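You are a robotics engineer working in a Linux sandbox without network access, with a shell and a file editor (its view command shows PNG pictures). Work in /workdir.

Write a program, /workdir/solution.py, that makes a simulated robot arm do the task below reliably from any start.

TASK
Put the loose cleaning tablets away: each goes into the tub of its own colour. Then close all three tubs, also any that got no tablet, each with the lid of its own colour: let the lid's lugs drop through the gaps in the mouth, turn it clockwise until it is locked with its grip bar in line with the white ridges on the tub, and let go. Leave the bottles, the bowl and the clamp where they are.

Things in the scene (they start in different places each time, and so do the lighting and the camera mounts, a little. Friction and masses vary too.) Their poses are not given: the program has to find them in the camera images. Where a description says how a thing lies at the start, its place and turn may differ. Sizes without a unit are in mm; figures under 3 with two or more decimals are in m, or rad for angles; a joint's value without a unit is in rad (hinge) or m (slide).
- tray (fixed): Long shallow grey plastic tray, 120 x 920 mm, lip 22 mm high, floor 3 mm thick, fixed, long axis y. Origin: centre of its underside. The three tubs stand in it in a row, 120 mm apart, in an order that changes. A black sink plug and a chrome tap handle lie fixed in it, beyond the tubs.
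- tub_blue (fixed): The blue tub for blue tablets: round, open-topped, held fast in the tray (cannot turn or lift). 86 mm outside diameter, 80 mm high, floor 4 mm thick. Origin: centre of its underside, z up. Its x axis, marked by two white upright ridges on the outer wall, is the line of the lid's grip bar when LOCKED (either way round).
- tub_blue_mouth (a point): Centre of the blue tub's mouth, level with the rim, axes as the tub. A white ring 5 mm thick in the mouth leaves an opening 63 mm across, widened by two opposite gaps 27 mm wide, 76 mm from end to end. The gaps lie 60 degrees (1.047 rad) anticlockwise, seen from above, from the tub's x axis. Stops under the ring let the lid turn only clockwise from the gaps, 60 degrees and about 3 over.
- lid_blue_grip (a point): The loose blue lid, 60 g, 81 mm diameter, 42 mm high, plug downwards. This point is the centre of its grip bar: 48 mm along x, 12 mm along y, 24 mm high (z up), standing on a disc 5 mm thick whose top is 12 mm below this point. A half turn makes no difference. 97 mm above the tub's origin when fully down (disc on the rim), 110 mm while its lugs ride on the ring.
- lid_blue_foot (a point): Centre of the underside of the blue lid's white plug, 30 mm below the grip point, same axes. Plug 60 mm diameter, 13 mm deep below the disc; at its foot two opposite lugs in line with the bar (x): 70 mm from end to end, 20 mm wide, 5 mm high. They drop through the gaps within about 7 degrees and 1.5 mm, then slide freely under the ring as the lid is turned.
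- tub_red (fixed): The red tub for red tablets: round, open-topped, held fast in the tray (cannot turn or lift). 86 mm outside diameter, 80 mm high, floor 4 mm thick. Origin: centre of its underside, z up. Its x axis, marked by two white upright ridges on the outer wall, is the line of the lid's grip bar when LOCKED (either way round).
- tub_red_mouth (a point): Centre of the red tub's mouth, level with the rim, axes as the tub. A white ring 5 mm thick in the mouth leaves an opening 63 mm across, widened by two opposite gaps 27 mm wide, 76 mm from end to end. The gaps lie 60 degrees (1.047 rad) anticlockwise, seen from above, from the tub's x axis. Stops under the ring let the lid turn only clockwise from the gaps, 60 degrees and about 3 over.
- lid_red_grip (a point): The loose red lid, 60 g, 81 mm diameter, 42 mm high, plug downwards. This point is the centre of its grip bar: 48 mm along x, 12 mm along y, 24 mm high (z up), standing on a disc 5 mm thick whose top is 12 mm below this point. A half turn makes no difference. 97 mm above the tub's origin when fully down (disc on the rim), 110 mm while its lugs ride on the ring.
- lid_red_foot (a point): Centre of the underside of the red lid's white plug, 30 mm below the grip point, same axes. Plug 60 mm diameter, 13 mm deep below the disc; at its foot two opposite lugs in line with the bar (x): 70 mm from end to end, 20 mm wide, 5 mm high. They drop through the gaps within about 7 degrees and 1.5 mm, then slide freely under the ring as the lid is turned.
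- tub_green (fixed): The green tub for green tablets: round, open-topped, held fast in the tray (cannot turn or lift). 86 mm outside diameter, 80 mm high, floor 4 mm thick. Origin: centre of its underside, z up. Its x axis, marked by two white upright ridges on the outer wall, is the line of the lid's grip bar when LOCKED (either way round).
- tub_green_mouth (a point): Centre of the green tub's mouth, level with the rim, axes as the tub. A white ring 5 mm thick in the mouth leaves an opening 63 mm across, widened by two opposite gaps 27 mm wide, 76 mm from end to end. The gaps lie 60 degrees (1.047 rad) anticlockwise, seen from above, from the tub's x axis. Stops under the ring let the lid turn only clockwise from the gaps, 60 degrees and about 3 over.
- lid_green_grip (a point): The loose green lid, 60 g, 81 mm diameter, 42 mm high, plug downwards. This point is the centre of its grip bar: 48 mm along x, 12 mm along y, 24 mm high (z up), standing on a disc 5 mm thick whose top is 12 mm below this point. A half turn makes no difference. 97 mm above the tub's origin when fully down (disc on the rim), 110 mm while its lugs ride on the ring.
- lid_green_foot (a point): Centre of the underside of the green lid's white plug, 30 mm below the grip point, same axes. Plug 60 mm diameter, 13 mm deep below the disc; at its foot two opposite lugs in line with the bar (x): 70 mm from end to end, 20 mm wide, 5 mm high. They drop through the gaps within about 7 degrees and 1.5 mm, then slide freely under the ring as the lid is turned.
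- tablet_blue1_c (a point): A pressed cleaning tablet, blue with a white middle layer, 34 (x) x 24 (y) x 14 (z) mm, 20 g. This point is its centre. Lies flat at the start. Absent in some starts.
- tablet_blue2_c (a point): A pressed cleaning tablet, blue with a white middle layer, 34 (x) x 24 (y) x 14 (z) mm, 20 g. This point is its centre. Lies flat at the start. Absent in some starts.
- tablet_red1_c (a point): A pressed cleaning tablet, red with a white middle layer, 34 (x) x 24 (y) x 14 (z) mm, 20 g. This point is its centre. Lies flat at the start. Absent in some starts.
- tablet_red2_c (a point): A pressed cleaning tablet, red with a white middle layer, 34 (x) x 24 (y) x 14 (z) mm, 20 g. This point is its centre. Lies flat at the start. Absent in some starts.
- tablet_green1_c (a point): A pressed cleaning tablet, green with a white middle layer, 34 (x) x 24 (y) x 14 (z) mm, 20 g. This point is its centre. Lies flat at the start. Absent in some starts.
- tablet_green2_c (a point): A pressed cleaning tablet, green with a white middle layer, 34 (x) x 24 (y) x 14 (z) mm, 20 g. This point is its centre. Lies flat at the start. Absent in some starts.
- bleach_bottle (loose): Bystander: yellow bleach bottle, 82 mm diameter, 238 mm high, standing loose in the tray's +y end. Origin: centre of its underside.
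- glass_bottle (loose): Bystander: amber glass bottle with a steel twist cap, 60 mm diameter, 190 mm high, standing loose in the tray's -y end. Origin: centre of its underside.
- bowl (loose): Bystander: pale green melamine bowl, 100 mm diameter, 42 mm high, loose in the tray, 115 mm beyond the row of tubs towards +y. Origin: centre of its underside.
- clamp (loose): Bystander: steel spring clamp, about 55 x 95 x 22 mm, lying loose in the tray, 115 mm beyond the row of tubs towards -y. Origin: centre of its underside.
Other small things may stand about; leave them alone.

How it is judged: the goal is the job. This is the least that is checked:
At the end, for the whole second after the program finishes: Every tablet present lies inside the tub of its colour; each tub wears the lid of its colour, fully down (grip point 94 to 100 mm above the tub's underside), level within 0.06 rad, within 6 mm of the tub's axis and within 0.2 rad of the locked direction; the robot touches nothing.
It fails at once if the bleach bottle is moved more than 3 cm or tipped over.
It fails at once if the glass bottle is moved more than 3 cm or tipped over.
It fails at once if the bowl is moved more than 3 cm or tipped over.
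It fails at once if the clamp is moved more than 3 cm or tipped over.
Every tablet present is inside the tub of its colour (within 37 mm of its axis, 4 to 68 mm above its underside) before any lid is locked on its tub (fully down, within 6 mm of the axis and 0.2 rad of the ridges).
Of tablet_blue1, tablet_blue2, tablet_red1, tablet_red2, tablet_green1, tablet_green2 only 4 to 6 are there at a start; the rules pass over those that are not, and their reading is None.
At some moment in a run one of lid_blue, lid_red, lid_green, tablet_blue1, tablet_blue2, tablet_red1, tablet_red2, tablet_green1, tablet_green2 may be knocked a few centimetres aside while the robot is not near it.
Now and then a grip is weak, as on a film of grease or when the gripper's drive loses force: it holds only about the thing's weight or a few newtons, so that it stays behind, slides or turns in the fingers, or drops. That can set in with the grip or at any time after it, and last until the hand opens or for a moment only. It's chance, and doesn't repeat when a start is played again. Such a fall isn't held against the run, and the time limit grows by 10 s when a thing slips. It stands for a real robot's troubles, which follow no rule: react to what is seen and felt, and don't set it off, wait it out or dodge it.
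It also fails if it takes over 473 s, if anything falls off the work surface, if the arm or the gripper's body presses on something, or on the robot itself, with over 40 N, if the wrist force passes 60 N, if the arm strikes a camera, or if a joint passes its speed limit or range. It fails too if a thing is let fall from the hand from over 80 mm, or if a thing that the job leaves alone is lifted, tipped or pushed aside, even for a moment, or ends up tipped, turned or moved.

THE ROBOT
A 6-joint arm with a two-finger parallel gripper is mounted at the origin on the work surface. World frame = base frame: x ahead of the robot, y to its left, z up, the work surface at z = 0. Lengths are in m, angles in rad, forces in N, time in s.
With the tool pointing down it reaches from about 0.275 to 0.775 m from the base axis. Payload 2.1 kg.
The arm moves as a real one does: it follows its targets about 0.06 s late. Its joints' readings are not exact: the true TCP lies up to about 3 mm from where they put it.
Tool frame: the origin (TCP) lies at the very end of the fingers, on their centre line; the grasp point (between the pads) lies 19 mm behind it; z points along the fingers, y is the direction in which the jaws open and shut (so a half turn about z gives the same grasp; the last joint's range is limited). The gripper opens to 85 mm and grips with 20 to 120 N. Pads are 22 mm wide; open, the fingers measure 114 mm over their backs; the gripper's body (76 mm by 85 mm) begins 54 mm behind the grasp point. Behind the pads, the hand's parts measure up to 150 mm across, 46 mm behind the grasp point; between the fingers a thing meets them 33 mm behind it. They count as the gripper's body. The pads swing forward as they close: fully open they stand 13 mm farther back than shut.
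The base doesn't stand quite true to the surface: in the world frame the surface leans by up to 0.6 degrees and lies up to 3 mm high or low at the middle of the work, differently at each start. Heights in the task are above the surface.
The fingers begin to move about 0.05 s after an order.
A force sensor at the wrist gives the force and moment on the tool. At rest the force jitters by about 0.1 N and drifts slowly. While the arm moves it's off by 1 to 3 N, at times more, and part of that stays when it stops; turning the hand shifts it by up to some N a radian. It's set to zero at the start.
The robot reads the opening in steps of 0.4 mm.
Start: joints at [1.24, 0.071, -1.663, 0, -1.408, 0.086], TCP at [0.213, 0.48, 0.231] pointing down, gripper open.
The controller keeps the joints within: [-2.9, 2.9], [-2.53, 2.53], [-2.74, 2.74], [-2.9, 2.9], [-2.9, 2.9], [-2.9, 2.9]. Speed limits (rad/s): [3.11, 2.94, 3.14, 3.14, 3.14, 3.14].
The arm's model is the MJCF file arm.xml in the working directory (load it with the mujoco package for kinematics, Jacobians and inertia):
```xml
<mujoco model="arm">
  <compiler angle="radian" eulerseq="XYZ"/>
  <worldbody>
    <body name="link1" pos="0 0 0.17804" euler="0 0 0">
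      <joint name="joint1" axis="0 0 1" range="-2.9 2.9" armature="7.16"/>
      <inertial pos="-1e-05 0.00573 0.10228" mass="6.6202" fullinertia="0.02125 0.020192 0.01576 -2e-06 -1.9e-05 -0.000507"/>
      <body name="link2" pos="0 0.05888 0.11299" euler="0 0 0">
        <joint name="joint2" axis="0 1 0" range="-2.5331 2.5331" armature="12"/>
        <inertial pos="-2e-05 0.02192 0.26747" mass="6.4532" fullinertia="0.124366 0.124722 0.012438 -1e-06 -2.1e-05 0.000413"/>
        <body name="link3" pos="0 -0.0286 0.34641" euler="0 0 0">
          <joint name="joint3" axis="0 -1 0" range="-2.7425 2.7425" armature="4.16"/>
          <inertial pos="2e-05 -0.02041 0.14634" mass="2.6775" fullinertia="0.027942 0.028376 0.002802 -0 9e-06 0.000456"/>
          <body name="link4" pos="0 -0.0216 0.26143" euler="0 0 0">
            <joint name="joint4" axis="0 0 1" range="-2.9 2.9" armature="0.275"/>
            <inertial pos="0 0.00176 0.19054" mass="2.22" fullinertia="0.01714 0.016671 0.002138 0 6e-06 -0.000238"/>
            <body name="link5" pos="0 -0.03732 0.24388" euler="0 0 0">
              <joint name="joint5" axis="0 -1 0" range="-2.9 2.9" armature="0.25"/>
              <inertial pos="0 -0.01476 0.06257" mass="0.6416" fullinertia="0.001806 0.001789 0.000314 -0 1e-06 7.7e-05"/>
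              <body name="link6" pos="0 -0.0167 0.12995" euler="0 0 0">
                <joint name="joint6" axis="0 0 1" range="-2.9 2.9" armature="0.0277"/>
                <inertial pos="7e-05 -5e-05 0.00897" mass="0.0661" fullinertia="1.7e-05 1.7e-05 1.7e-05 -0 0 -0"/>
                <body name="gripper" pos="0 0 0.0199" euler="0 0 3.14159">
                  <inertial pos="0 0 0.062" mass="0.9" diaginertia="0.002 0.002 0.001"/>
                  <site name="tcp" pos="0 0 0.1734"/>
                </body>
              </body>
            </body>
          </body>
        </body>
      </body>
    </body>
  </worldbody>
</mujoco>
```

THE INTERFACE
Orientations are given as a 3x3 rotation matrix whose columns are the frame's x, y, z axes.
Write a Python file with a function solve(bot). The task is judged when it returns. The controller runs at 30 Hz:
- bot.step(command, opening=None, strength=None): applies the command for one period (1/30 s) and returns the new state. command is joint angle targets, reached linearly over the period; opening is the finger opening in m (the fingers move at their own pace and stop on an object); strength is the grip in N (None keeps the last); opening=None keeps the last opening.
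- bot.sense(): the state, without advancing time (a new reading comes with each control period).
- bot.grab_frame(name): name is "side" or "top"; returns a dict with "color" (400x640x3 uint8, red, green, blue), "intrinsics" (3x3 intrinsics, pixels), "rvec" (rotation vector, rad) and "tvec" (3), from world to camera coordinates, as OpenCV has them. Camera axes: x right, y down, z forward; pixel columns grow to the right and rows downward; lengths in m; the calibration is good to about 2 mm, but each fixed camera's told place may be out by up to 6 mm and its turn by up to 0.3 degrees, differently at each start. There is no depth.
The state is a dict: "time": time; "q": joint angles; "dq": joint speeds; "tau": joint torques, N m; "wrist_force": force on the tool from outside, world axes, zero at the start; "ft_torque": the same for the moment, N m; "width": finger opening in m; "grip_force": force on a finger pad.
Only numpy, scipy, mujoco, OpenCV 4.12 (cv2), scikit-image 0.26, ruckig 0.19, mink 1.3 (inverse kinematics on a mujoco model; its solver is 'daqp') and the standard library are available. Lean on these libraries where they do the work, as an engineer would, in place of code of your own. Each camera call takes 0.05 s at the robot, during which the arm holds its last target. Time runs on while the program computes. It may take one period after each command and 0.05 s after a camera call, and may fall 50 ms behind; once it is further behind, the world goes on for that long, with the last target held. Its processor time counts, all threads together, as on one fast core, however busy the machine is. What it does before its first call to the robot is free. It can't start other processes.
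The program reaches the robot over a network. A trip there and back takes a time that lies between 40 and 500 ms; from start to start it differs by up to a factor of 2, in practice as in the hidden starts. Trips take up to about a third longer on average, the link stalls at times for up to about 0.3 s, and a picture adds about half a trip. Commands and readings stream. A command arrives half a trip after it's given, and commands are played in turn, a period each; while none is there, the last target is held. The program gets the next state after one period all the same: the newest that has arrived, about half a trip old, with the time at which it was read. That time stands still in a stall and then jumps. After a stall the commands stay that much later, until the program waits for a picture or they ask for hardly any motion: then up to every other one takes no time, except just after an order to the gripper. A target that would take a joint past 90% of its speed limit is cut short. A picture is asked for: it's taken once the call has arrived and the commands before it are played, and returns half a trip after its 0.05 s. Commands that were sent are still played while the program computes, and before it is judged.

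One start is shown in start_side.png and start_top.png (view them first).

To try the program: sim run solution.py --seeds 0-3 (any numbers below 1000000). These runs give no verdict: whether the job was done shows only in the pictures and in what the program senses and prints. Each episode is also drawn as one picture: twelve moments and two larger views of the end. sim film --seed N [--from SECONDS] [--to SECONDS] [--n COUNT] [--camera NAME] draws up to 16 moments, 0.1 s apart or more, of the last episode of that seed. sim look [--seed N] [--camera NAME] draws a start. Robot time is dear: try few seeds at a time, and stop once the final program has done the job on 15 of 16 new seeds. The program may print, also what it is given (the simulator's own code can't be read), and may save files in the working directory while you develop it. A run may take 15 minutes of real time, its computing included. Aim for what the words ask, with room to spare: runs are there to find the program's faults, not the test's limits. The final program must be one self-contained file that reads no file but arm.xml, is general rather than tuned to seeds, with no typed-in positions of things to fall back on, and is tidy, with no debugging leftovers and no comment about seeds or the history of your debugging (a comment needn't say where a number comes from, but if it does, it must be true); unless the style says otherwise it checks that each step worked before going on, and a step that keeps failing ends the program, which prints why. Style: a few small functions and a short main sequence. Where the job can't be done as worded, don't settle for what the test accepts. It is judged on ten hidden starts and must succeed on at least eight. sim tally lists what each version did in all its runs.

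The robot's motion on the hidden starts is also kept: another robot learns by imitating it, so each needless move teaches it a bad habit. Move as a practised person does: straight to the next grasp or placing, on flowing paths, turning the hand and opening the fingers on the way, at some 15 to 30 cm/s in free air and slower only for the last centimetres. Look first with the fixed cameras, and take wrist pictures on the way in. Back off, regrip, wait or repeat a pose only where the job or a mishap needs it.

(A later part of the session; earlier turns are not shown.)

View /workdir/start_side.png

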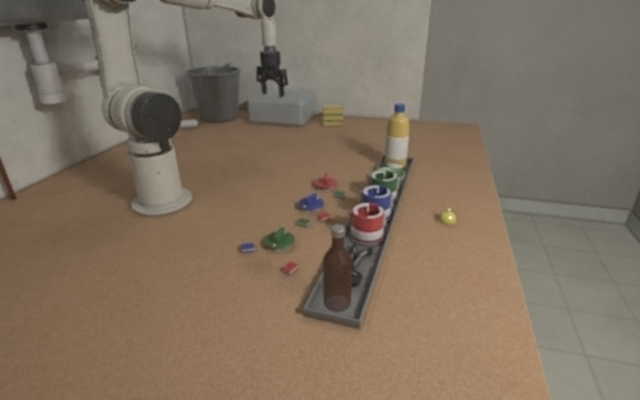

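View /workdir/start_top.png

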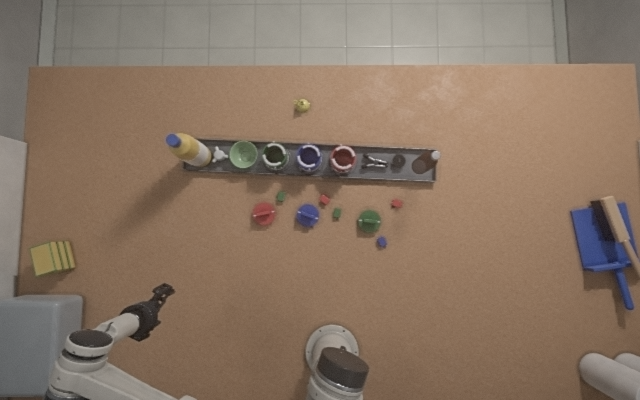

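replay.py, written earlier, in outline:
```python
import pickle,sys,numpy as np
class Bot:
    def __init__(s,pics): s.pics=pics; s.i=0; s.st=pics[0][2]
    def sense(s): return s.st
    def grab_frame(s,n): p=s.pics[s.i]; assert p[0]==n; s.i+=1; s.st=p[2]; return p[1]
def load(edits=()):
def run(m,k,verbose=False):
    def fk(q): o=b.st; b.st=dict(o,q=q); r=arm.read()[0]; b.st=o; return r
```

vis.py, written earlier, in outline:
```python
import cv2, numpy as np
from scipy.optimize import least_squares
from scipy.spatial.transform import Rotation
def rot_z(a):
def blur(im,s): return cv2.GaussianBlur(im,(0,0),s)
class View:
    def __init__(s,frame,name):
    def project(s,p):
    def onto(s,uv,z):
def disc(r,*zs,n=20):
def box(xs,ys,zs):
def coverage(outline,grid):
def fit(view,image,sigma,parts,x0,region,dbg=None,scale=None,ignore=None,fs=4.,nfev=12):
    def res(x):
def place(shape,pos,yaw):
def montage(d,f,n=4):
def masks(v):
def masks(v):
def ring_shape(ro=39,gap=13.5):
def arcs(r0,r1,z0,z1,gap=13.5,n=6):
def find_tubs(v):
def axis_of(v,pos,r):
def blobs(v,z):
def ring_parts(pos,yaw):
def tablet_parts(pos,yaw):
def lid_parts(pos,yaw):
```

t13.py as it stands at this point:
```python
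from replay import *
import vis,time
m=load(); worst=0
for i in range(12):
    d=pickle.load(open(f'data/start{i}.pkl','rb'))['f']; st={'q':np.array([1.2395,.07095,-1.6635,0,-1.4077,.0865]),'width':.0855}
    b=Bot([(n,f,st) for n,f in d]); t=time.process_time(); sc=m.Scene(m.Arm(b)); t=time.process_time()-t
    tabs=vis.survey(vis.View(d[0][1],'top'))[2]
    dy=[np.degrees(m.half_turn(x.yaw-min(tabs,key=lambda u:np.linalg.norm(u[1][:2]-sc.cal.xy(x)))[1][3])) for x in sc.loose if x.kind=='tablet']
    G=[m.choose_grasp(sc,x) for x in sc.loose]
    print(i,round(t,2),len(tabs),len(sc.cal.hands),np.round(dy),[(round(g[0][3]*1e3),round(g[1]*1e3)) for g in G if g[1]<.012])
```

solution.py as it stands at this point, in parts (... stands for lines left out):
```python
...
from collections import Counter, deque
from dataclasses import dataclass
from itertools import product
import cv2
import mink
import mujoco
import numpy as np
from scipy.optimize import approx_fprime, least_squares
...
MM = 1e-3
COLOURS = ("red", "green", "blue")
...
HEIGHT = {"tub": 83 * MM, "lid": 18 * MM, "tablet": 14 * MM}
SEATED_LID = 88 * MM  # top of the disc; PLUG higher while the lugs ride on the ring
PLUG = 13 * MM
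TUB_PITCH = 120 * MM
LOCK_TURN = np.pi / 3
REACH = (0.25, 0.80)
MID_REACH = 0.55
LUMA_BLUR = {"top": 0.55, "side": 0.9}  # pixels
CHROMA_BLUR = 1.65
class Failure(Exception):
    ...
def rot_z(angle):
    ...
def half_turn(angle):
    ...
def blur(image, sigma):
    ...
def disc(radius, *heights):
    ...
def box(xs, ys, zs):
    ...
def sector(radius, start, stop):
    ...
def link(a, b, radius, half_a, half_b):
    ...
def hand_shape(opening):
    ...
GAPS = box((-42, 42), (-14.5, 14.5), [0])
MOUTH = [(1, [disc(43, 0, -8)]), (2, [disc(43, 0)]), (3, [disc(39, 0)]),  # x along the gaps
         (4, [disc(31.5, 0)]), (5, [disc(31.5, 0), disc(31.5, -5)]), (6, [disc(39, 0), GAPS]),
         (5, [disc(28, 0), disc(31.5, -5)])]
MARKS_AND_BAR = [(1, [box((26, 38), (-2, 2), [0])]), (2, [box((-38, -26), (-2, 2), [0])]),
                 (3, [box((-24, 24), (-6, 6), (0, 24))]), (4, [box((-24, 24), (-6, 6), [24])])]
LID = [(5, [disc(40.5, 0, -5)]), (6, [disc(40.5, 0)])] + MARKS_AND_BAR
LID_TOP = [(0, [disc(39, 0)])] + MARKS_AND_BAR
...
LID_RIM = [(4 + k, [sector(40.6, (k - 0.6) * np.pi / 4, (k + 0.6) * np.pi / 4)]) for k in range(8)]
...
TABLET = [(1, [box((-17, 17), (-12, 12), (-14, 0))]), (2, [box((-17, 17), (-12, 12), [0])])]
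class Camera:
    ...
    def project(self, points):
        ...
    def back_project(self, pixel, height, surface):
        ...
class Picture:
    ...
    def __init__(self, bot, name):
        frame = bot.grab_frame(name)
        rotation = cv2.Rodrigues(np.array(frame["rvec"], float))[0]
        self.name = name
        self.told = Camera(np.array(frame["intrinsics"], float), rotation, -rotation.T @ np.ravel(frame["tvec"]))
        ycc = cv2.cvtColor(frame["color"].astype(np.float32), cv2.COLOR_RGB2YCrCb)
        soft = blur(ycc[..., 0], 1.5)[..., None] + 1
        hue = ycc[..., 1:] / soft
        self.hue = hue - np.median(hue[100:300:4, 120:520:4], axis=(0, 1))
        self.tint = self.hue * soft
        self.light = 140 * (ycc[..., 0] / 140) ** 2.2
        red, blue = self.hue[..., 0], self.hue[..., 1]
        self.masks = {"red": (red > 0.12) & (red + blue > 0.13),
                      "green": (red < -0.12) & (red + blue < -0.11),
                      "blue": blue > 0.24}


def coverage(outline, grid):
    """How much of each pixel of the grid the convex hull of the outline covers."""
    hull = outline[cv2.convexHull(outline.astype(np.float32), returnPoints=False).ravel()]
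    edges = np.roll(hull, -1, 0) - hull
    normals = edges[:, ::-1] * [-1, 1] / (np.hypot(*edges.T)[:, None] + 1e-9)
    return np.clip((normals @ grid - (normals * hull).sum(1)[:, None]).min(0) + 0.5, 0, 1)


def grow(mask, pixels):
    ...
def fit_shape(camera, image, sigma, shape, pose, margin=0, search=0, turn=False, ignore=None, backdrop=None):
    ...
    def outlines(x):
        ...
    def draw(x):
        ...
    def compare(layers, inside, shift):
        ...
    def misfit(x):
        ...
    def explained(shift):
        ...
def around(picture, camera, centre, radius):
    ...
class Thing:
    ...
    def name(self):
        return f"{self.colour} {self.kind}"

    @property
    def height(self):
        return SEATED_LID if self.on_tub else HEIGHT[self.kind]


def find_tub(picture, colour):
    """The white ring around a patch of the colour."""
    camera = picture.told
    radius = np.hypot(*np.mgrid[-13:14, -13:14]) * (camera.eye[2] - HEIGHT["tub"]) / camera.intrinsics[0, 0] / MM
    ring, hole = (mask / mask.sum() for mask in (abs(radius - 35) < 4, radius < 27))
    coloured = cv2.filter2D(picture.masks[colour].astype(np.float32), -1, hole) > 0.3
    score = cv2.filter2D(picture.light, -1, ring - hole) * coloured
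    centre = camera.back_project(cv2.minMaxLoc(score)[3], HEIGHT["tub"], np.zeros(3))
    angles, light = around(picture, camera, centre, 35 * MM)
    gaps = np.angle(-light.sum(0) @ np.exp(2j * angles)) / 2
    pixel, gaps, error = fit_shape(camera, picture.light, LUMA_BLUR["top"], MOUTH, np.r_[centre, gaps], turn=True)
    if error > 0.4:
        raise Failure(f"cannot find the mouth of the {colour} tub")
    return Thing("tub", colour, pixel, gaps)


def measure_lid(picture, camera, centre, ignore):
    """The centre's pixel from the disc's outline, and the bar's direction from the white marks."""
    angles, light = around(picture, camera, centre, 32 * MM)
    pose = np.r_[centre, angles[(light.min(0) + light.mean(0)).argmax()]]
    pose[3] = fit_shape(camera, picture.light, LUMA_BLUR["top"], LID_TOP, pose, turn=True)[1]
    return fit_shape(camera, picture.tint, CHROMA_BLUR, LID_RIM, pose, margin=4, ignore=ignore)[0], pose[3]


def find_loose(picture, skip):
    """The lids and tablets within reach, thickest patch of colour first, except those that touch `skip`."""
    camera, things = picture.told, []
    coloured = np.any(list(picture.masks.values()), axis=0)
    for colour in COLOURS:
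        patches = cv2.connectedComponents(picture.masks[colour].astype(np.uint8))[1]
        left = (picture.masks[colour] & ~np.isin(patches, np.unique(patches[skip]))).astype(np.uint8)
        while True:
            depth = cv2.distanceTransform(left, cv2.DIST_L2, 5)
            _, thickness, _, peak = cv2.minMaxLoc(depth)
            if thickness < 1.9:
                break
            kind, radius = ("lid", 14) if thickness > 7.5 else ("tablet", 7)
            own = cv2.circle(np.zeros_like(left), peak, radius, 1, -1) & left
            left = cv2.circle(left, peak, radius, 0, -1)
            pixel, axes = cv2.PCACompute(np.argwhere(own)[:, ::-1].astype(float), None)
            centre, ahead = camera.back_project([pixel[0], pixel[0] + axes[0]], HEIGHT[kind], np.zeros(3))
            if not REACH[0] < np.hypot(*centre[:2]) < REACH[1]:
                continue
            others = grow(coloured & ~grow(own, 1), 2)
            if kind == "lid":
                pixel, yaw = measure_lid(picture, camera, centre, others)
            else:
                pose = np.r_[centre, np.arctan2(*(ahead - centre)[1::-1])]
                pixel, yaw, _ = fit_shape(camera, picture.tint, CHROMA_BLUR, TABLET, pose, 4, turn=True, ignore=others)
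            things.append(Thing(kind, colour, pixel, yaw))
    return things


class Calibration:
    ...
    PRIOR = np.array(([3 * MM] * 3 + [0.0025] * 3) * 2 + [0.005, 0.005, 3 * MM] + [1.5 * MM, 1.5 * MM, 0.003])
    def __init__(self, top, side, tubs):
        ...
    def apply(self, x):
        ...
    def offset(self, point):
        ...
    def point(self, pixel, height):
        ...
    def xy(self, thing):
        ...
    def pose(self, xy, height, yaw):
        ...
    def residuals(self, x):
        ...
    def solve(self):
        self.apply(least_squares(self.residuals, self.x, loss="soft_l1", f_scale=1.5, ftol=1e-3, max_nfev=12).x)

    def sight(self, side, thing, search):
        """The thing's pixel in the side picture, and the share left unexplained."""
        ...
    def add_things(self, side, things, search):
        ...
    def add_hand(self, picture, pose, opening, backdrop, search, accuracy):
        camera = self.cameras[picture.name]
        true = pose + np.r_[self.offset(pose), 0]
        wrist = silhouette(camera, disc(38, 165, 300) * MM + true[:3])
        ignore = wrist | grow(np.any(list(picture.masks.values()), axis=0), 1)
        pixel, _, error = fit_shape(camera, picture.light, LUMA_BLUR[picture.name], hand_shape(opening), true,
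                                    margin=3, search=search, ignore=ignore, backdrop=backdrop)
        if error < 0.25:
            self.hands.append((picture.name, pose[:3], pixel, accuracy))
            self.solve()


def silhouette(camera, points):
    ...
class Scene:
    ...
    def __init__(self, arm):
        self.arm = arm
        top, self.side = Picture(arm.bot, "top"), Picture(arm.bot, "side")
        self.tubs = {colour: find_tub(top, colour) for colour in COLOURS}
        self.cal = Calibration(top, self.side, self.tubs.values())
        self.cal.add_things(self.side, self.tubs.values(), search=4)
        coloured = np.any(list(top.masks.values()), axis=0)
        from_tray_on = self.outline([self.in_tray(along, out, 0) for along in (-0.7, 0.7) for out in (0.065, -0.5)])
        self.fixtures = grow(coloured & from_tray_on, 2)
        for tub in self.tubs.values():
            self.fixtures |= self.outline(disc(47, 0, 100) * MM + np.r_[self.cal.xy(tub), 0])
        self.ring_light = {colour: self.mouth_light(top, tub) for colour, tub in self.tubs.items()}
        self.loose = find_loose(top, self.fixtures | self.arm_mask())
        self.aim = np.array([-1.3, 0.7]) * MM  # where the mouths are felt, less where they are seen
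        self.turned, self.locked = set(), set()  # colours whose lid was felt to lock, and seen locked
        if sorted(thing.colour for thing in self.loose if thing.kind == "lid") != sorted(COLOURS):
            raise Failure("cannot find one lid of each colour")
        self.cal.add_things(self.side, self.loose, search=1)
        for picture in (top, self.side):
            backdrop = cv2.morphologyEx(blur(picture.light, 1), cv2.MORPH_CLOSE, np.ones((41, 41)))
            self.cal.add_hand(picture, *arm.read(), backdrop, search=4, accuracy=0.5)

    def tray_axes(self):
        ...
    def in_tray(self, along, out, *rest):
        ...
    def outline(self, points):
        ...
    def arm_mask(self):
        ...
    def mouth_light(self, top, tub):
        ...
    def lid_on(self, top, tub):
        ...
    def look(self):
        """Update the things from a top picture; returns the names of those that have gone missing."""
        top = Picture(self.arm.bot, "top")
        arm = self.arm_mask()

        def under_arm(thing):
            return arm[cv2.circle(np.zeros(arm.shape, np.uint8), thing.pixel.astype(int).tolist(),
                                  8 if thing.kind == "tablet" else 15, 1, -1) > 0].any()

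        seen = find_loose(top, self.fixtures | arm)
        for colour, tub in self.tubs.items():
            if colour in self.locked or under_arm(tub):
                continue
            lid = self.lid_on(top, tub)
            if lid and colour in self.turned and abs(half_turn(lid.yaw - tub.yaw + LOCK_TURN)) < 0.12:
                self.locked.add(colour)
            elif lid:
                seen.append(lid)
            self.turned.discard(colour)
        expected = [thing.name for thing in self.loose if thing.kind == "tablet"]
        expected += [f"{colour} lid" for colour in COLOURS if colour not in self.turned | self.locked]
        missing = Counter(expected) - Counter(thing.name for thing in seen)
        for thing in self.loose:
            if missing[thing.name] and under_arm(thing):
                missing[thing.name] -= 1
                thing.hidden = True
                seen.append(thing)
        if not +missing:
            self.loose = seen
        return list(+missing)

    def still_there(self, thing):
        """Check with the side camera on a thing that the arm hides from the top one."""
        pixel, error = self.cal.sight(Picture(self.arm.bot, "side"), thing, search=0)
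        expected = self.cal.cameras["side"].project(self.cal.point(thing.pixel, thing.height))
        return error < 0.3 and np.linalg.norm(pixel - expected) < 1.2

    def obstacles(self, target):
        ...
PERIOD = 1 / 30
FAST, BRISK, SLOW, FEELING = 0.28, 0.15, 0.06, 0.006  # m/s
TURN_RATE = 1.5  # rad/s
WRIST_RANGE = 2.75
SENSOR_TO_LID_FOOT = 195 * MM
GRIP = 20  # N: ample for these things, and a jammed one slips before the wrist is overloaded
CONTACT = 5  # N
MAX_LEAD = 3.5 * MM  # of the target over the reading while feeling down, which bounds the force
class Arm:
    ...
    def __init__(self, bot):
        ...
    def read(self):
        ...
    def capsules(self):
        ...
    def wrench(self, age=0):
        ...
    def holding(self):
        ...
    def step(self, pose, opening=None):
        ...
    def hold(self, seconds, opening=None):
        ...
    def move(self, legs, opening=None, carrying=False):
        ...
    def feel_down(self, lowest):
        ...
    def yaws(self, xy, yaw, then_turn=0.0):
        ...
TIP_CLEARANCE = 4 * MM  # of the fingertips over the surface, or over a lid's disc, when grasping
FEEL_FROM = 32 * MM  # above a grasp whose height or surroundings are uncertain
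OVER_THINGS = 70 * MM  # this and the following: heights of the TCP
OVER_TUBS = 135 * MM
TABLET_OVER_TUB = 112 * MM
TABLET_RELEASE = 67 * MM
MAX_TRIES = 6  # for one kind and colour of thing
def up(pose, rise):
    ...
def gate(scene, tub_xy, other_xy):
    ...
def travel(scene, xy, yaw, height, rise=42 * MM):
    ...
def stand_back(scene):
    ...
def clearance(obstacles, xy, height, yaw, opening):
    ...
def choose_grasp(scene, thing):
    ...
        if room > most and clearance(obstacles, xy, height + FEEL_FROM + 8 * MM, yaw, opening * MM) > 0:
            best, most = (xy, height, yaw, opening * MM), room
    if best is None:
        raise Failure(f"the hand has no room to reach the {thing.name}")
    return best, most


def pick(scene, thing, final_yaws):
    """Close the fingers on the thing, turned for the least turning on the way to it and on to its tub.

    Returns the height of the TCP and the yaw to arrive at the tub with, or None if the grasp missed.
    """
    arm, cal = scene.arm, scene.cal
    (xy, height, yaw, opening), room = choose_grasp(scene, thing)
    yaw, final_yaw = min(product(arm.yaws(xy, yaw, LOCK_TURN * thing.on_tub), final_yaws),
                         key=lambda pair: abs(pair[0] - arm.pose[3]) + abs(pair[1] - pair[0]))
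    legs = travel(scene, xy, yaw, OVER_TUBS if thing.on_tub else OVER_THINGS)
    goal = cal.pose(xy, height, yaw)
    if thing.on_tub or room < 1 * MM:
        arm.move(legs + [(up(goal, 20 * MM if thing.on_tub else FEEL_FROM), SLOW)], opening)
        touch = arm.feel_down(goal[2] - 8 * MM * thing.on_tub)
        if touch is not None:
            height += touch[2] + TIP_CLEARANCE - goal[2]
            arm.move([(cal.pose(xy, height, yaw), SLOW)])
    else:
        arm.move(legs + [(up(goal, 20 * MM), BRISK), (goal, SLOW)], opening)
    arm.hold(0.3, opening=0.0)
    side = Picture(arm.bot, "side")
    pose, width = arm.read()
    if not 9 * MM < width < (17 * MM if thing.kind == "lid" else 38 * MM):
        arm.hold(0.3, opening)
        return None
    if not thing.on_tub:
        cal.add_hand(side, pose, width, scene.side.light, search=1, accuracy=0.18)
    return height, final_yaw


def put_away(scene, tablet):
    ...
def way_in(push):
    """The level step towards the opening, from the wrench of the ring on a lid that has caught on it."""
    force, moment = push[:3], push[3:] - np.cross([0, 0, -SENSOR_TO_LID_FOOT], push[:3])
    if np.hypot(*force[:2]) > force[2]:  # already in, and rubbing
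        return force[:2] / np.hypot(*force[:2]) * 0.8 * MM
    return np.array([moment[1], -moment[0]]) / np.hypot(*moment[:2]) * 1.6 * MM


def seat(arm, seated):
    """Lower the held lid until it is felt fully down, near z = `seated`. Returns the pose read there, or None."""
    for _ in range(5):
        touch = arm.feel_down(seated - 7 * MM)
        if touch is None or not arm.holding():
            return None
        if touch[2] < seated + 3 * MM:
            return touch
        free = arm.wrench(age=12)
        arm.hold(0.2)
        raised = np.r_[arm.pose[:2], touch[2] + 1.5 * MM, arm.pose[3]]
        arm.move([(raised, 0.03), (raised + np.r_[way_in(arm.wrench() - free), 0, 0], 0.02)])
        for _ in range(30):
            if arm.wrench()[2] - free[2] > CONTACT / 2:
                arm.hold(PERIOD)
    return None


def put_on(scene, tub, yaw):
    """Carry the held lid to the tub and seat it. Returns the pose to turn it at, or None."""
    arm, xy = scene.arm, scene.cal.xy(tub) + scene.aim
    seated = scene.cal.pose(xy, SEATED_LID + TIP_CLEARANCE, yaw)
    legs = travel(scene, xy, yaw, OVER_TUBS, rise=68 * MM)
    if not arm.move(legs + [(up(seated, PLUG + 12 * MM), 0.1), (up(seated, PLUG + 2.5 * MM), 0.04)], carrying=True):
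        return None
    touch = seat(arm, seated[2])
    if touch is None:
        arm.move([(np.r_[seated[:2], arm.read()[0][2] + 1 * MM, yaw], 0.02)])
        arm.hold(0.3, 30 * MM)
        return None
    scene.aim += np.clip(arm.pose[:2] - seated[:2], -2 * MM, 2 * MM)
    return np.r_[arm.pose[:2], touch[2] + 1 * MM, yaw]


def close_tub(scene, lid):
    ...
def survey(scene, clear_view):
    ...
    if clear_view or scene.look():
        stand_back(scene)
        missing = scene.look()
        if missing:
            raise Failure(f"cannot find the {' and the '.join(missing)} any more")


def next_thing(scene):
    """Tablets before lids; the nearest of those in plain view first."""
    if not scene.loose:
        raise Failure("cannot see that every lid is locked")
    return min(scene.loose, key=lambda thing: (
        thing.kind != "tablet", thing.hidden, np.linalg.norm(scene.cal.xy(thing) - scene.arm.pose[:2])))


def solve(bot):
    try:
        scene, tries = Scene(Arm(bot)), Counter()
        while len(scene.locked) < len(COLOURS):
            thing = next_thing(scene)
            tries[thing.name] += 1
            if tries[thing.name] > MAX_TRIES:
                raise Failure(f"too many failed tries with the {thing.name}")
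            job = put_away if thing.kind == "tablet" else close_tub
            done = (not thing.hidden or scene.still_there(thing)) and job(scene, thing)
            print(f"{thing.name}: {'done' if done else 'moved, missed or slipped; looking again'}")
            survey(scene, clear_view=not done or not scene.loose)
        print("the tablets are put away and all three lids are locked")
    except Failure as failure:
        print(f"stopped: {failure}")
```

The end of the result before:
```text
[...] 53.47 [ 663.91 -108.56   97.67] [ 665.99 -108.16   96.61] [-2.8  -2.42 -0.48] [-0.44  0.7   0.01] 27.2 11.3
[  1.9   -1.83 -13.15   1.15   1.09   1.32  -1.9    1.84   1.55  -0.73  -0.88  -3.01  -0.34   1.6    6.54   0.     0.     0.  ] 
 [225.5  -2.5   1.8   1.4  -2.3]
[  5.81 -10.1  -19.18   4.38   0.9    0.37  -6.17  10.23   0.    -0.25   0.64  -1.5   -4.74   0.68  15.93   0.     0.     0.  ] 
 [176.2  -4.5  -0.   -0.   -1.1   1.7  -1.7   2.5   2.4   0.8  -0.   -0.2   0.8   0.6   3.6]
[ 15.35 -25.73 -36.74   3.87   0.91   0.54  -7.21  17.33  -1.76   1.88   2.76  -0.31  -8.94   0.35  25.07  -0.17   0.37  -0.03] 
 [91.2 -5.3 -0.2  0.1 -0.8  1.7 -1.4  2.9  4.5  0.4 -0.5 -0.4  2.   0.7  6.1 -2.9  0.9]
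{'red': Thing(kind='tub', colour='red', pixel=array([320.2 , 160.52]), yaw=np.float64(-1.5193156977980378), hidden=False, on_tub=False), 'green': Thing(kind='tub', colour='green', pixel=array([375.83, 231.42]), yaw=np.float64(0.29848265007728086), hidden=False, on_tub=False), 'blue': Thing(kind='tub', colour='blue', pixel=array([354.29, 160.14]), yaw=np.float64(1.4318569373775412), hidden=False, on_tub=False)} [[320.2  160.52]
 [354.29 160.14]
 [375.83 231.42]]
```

```bash
cd /workdir; cat > t15.py <<'E'
from replay import *
import cv2; from vis import montage
m=load(); o=[]
def P(f): return m.Picture(Bot([('top',f,0)]),'top')
F=[pickle.load(open('data/run_302375.pkl','rb'))[1][9][1],pickle.load(open('data/run_278436.pkl','rb'))[1][0][1]]+[pickle.load(open(f'data/start{i}.pkl','rb'))['f'][0][1] for i in (6,10)]
for f in F:
    p=P(f); r,b=np.moveaxis(p.hue,2,0)
    for x in (-(r+b),-r,r,b):
        im=cv2.applyColorMap(np.clip(x[100:300,170:470]/.4*255,0,255).astype(np.uint8),cv2.COLORMAP_TURBO); o.append(cv2.resize(im,None,fx=1.5,fy=1.5))
    print('table',np.percentile((r+b)[270:300,220:440],[1,50,99]),np.percentile(r[270:300,220:440],[1,50,99]))
montage(o,'/tmp/S.png')
E
python t15.py
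```

View /tmp/S.png

```text
table [-0.01  0.    0.01] [-0.11  0.    0.01]
table [-0.    0.    0.01] [-0.    0.    0.01]
table [-0.   -0.    0.01] [-0.    0.    0.01]
table [-0.    0.    0.01] [-0.    0.    0.01]
```

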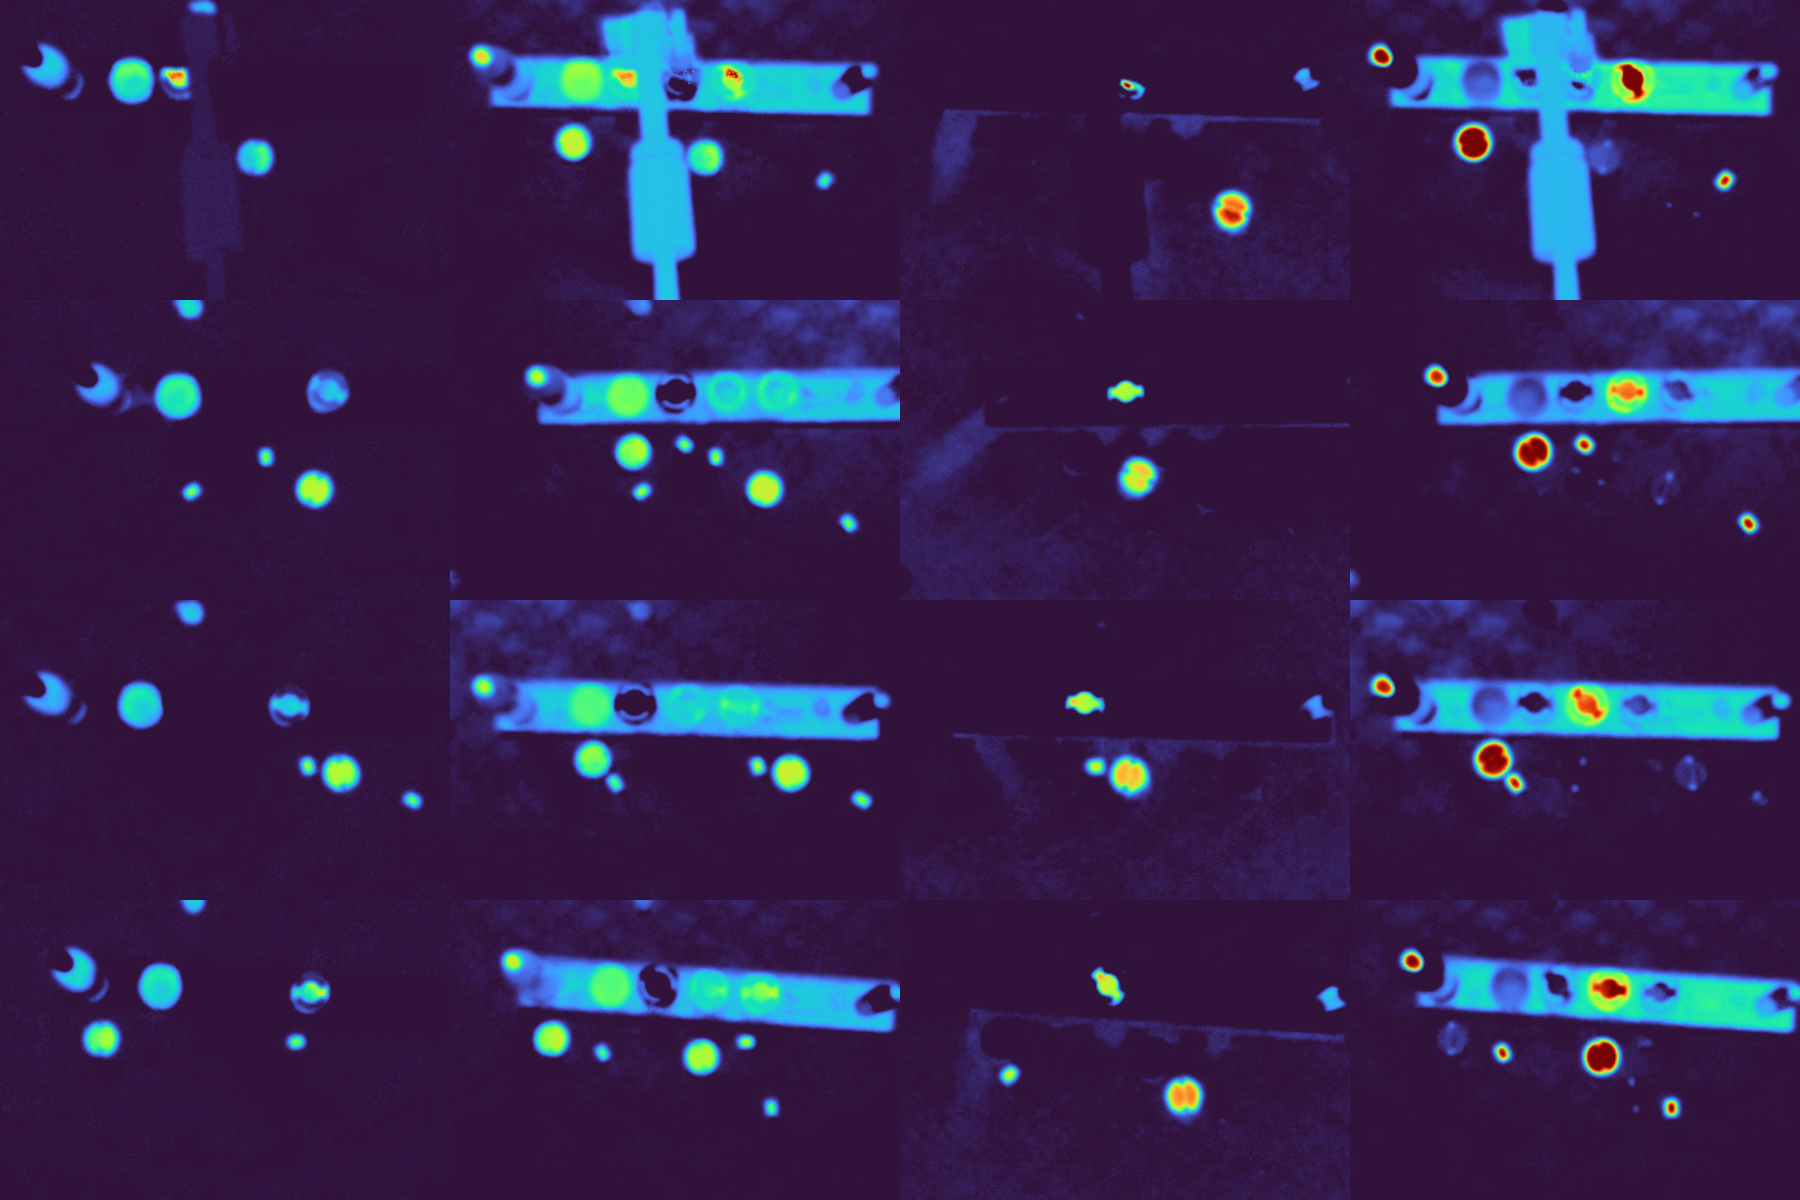

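```bash
cd /workdir; python - <<'E'
s=open('solution.py').read()
def R(a,b):
    global s
    assert s.count(a)==1,a
    s=s.replace(a,b)
def between(a,b,new):
    global s
    i=s.index(a); j=s.index(b,i) if b else len(s)
    s=s[:i]+new+s[j:]
between('        red, blue = self.hue','\n\n\ndef coverage','''        red, purple = self.hue[..., 0], self.hue.sum(2)  # both the surface and greys have no purple
        self.masks = {"red": (purple > 0.09) & (red > 0.09),
                      "green": (purple < -0.06) & (red < -0.04),
                      "blue": (purple > 0.1) & (red < 0)}
        self.coloured = np.any(list(self.masks.values()), axis=0)''')
R('''    coloured = np.any(list(picture.masks.values()), axis=0)
''','')
R('grow(coloured & ~grow(own, 1), 2)','grow(picture.coloured & ~grow(own, 1), 2)')
R('grow(np.any(list(picture.masks.values()), axis=0), 1)','grow(picture.coloured, 1)')
R('''        coloured = np.any(list(top.masks.values()), axis=0)
''','')
R('grow(coloured & from_tray_on, 2)','grow((top.coloured | (top.hue.sum(2) < -0.03) | (top.hue[..., 0] > 0.05)) & from_tray_on, 1)')
R('("lid", 14) if thickness > 7.5 else ("tablet", 7)','("lid", 15) if thickness > 7.5 else ("tablet", 8)')
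R('8 if thing.kind == "tablet" else 15','8 if thing.kind == "tablet" else 15')
between('def find_tub','def measure_lid','''def find_tubs(picture):
    """The three best white rings around a dark middle, told apart by the hue of that middle."""
    camera, flat = picture.told, np.zeros(3)
    radius = np.hypot(*np.mgrid[-13:14, -13:14]) * (camera.eye[2] - HEIGHT["tub"]) / camera.intrinsics[0, 0] / MM
    ring, hole = (mask / mask.sum() for mask in (abs(radius - 35) < 4, radius < 27))
    ahead = silhouette(camera, box((0.3, REACH[1]), (-0.6, 0.6), [HEIGHT["tub"]]))
    score, peaks = cv2.filter2D(picture.light, -1, ring - hole) * ahead, []
    for _ in COLOURS:
        peaks.append(cv2.minMaxLoc(score)[3])
        cv2.circle(score, peaks[-1], 25, 0, -1)
    red, blue = np.array([cv2.getRectSubPix(channel, (9, 9), peak).mean()
                          for channel in cv2.split(picture.hue) for peak in peaks]).reshape(2, 3)
    order = {"red": red.argmax(), "green": (red + blue).argmin(), "blue": blue.argmax()}
    centres = camera.back_project(peaks, HEIGHT["tub"], flat)
    pitches = np.linalg.norm(np.diff(centres[centres[:, 1].argsort()], axis=0), axis=1)
    if len(set(order.values())) < 3 or abs(pitches - TUB_PITCH).max() > 8 * MM:
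        raise Failure("cannot find the row of three tubs")
    tubs = {}
    for colour, index in order.items():
        angles, light = around(picture, camera, centres[index], 35 * MM)
        pose = np.r_[centres[index], np.angle(-light.sum(0) @ np.exp(2j * angles)) / 2]
        pixel, gaps, _ = fit_shape(camera, picture.light, LUMA_BLUR["top"], MOUTH, pose, turn=True)
        tubs[colour] = Thing("tub", colour, pixel, gaps)
    return tubs


''')
R('{colour: find_tub(top, colour) for colour in COLOURS}','find_tubs(top)')
R('''ftol=1e-3, max_nfev=12).x)
''','''ftol=1e-3, max_nfev=12).x)
        if abs(self.x).max() > 6:
            raise Failure("the cameras and the arm do not agree on where things are")
''')
R('''self.turned, self.locked = set(), set()  # colours whose lid was felt to lock, and seen locked''','''self.turned = set()  # colours whose lid was felt to lock
        self.locked = {}  # the lids that were then seen in line with the ridges''')
R('self.locked.add(colour)','self.locked[colour] = lid')
R('self.turned | self.locked]','{*self.turned, *self.locked}]')
R('''    def still_there(''','''    def check_lids_down(self):
        """Take back as loose any lid under whose front edge the side camera still sees white."""
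        side, camera = Picture(self.arm.bot, "side"), self.cal.cameras["side"]
        for colour, tub in self.tubs.items():
            centre = self.cal.point(tub.pixel, tub.height)
            front = rot_z(np.arctan2(*(camera.eye - centre)[1::-1]))
            band = silhouette(camera, centre + box((26, 33), (-18, 18), (0, 2)) @ front.T * MM)
            self.shown = np.median(side.light[band]), np.percentile(self.side.light[band], 80)
            if self.shown[0] > 0.5 * self.shown[1]:
                self.loose.append(self.locked.pop(colour))

    def still_there(''')
R('''    arm.hold(0.3, opening=0.0)
    side = Picture(arm.bot, "side")
    pose, width = arm.read()
    if not 9 * MM < width < (17 * MM if thing.kind == "lid" else 38 * MM):
        arm.hold(0.3, opening)
        return None
    if not thing.on_tub:
        cal.add_hand(side, pose, width, scene.side.light, search=1, accuracy=0.18)
    return height, final_yaw
''','''    return (height, final_yaw) if grip(scene, thing, opening) else None
''')
R('''def pick(scene''','''def grip(scene, thing, opening):
    """Close the fingers, once more if the grip is felt to be weak. The picture of the hand refines the calibration."""
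    arm = scene.arm
    for _ in range(2):
        arm.hold(0.3, opening=0.0)
        side = Picture(arm.bot, "side")
        pose, width = arm.read()
        fits = 9 * MM < width < (17 * MM if thing.kind == "lid" else 38 * MM)
        if fits and arm.bot.sense()["grip_force"] > GRIP / 3:
            scene.cal.add_hand(side, pose, width, scene.side.light, search=1, accuracy=0.18)
            return True
        arm.hold(0.3, opening)
        if not fits:
            break
    return False


def pick(scene''')
between('def seat(','def put_on','''def seat(arm, seated):
    """Lower the held lid until it is felt fully down. Returns the pose read there, or None.

    That is near z = `seated`, or higher if the lid has slid in the fingers; a plug that cannot
    be moved sideways is in the mouth however high the hand is.
    """
    for _ in range(6):
        touch = arm.feel_down(seated - 7 * MM)
        if touch is None or not arm.holding():
            return None
        if touch[2] < seated + PLUG - 5.5 * MM:
            return np.r_[arm.pose[:2], touch[2:]]
        free = arm.wrench(age=12)
        arm.hold(0.2)
        raised = np.r_[arm.pose[:2], touch[2] + 2 * MM, arm.pose[3]]
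        step = np.r_[way_in(arm.wrench() - free), 0, 0]
        arm.move([(raised, 0.03), (raised + step, 0.02)])
        for _ in range(30):
            if arm.read()[0][2] < touch[2] + 0.7 * MM:
                arm.hold(PERIOD)
        arm.hold(0.15)
        push = arm.wrench() - free
        if push[2] < CONTACT / 2 and push[:2] @ step[:2] < -3 * np.linalg.norm(step):
            return np.r_[raised[:2] - step[:2] / 2, touch[2:]]
    return None


''')
between('    if np.hypot(*force[:2]) > force[2]','    return np.array([moment[1]','')
R('''    force, moment = push[:3], push[3:]''','''    moment = push[3:]''')
R('''np.clip(arm.pose[:2] - seated[:2], -2 * MM, 2 * MM)
    return np.r_[arm.pose[:2], touch[2] + 1 * MM, yaw]''','''np.clip(touch[:2] - seated[:2], -1.6 * MM, 1.6 * MM)
    return np.r_[touch[:2], touch[2] + 1 * MM, yaw]''')
between('def next_thing','            tries[thing.name] +=','''def next_thing(scene):
    """Tablets, then a lid left lying on its tub, then the other lids; the nearest in plain view first."""
    if not scene.loose:
        if len(scene.locked) < len(COLOURS):
            raise Failure("cannot see that every lid is locked")
        scene.check_lids_down()
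    return min(scene.loose, default=None, key=lambda thing: (
        thing.kind != "tablet", not thing.on_tub, thing.hidden,
        np.linalg.norm(scene.cal.xy(thing) - scene.arm.pose[:2])))


def solve(bot):
    try:
        scene, tries = Scene(Arm(bot)), Counter()
        while thing := next_thing(scene):
''')
open('solution.py','w').write(s)
E
cat > t16.py <<'E'
from replay import *
import glob,collections
m=load()
for f in sorted(glob.glob('data/run_*')):
    log,pics=pickle.load(open(f,'rb')); b=Bot(pics); sc=m.Scene(m.Arm(b)); o=[]
    for i,(n,fr,st,_) in enumerate(pics):
        if n=='top':
            b.i=i; L=m.find_loose(m.Picture(b,n),sc.fixtures|sc.arm_mask()); o.append(''.join(sorted(t.colour[0].upper() if t.kind=='lid' else t.colour[0] for t in L)))
    print(f[9:-4],abs(sc.cal.x).max().round(1),len(sc.cal.pairs),len(sc.cal.hands),o)
E
OMP_NUM_THREADS=1 python t16.py; OMP_NUM_THREADS=1 python t13.py | cut -c1-70; OMP_NUM_THREADS=1 python replay.py | tail -1
```

```text
1069 1.3 9 2 ['BGRbggr', 'BGgg', 'BGgr', 'GRg', 'BG', 'B', '', '']
153921 1.3 11 2 ['BGRbggrr', 'BRbg', 'BRgr', 'BRr', 'BRb', 'GR', 'BR', 'B', '', '']
20072 1.9 12 2 ['BGRbbggrr', 'BGbrr', 'BGrr', 'GRr', 'BGRggr', 'GR', 'Bg', 'B', 'GR', '', 'R', '', '', '']
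204557 1.9 12 2 ['BGRbbggrr', 'BRbgrr', 'BRbg', 'BGRgr', 'BGRr', 'BRb', 'BR', 'B', '', '']
232907 1.0 9 2 ['BGRbgrr', 'Rbr', 'BRbr', 'BRb', 'GR', 'R', 'B', '']
278436 1.7 10 2 ['BGRbbgg', 'BGRbbgg', 'BGRbbgg', 'BGRbbgg', 'BGRbbgg', 'BGRbbgg', 'BGRbbgg']
302375 1.9 11 2 ['BGRbbggr', 'BRbgg', 'GRbgr', 'GRbr', 'BGRb', 'BGRb']
348684 1.7 10 2 ['BGRbbgr', 'BGb', 'BG', 'BRg', 'BR', 'B', 'B', '']
357083 0.9 12 2 ['BGRbbggrr', 'BGRbbggrr', 'BGbbgrr', 'BGRbbgrr', 'GRbgr', 'GRgr', 'BGrr', 'GRr', 'GR', 'B', 'R', '']
56895 2.5 10 2 ['BGRggrr', 'BGr', 'BG', 'Gg', 'G', '', '', '']
0 0.56 5 2 [-0. -0.  0. -0.  0.] [(34, 5), (42, 11)]
1 0.58 4 2 [-0.  0. -0.  0.] [(42, 8)]
2 0.6 5 2 [ 7. -4.  0.  0. -0.] []
3 0.56 4 2 [-0. -5.  0. -0.] []
4 0.57 4 2 [ 0.  2. -0.  0.] [(42, 10)]
5 0.59 6 2 [-3.  0. -0. -0.  1.  0.] [(42, 10)]
6 0.57 4 2 [-0. -0. -0.  0.] [(42, 10)]
7 0.57 5 2 [ 0. -0.  2. -0. -0.] []
8 0.58 5 2 [-0. -0.  0. -0.  0.] []
9 0.57 5 2 [-0. -0.  0. -0. -0.] [(42, 8)]
10 0.56 4 2 [ 0. -0.  0.  0.] []
11 0.6 6 2 [ 0. -0. -0. -0. -0. -0.] []
mean [-1.37  0.82 -0.71] median [-1.43  0.71 -0.92] sd [0.6  0.7  0.85]
```

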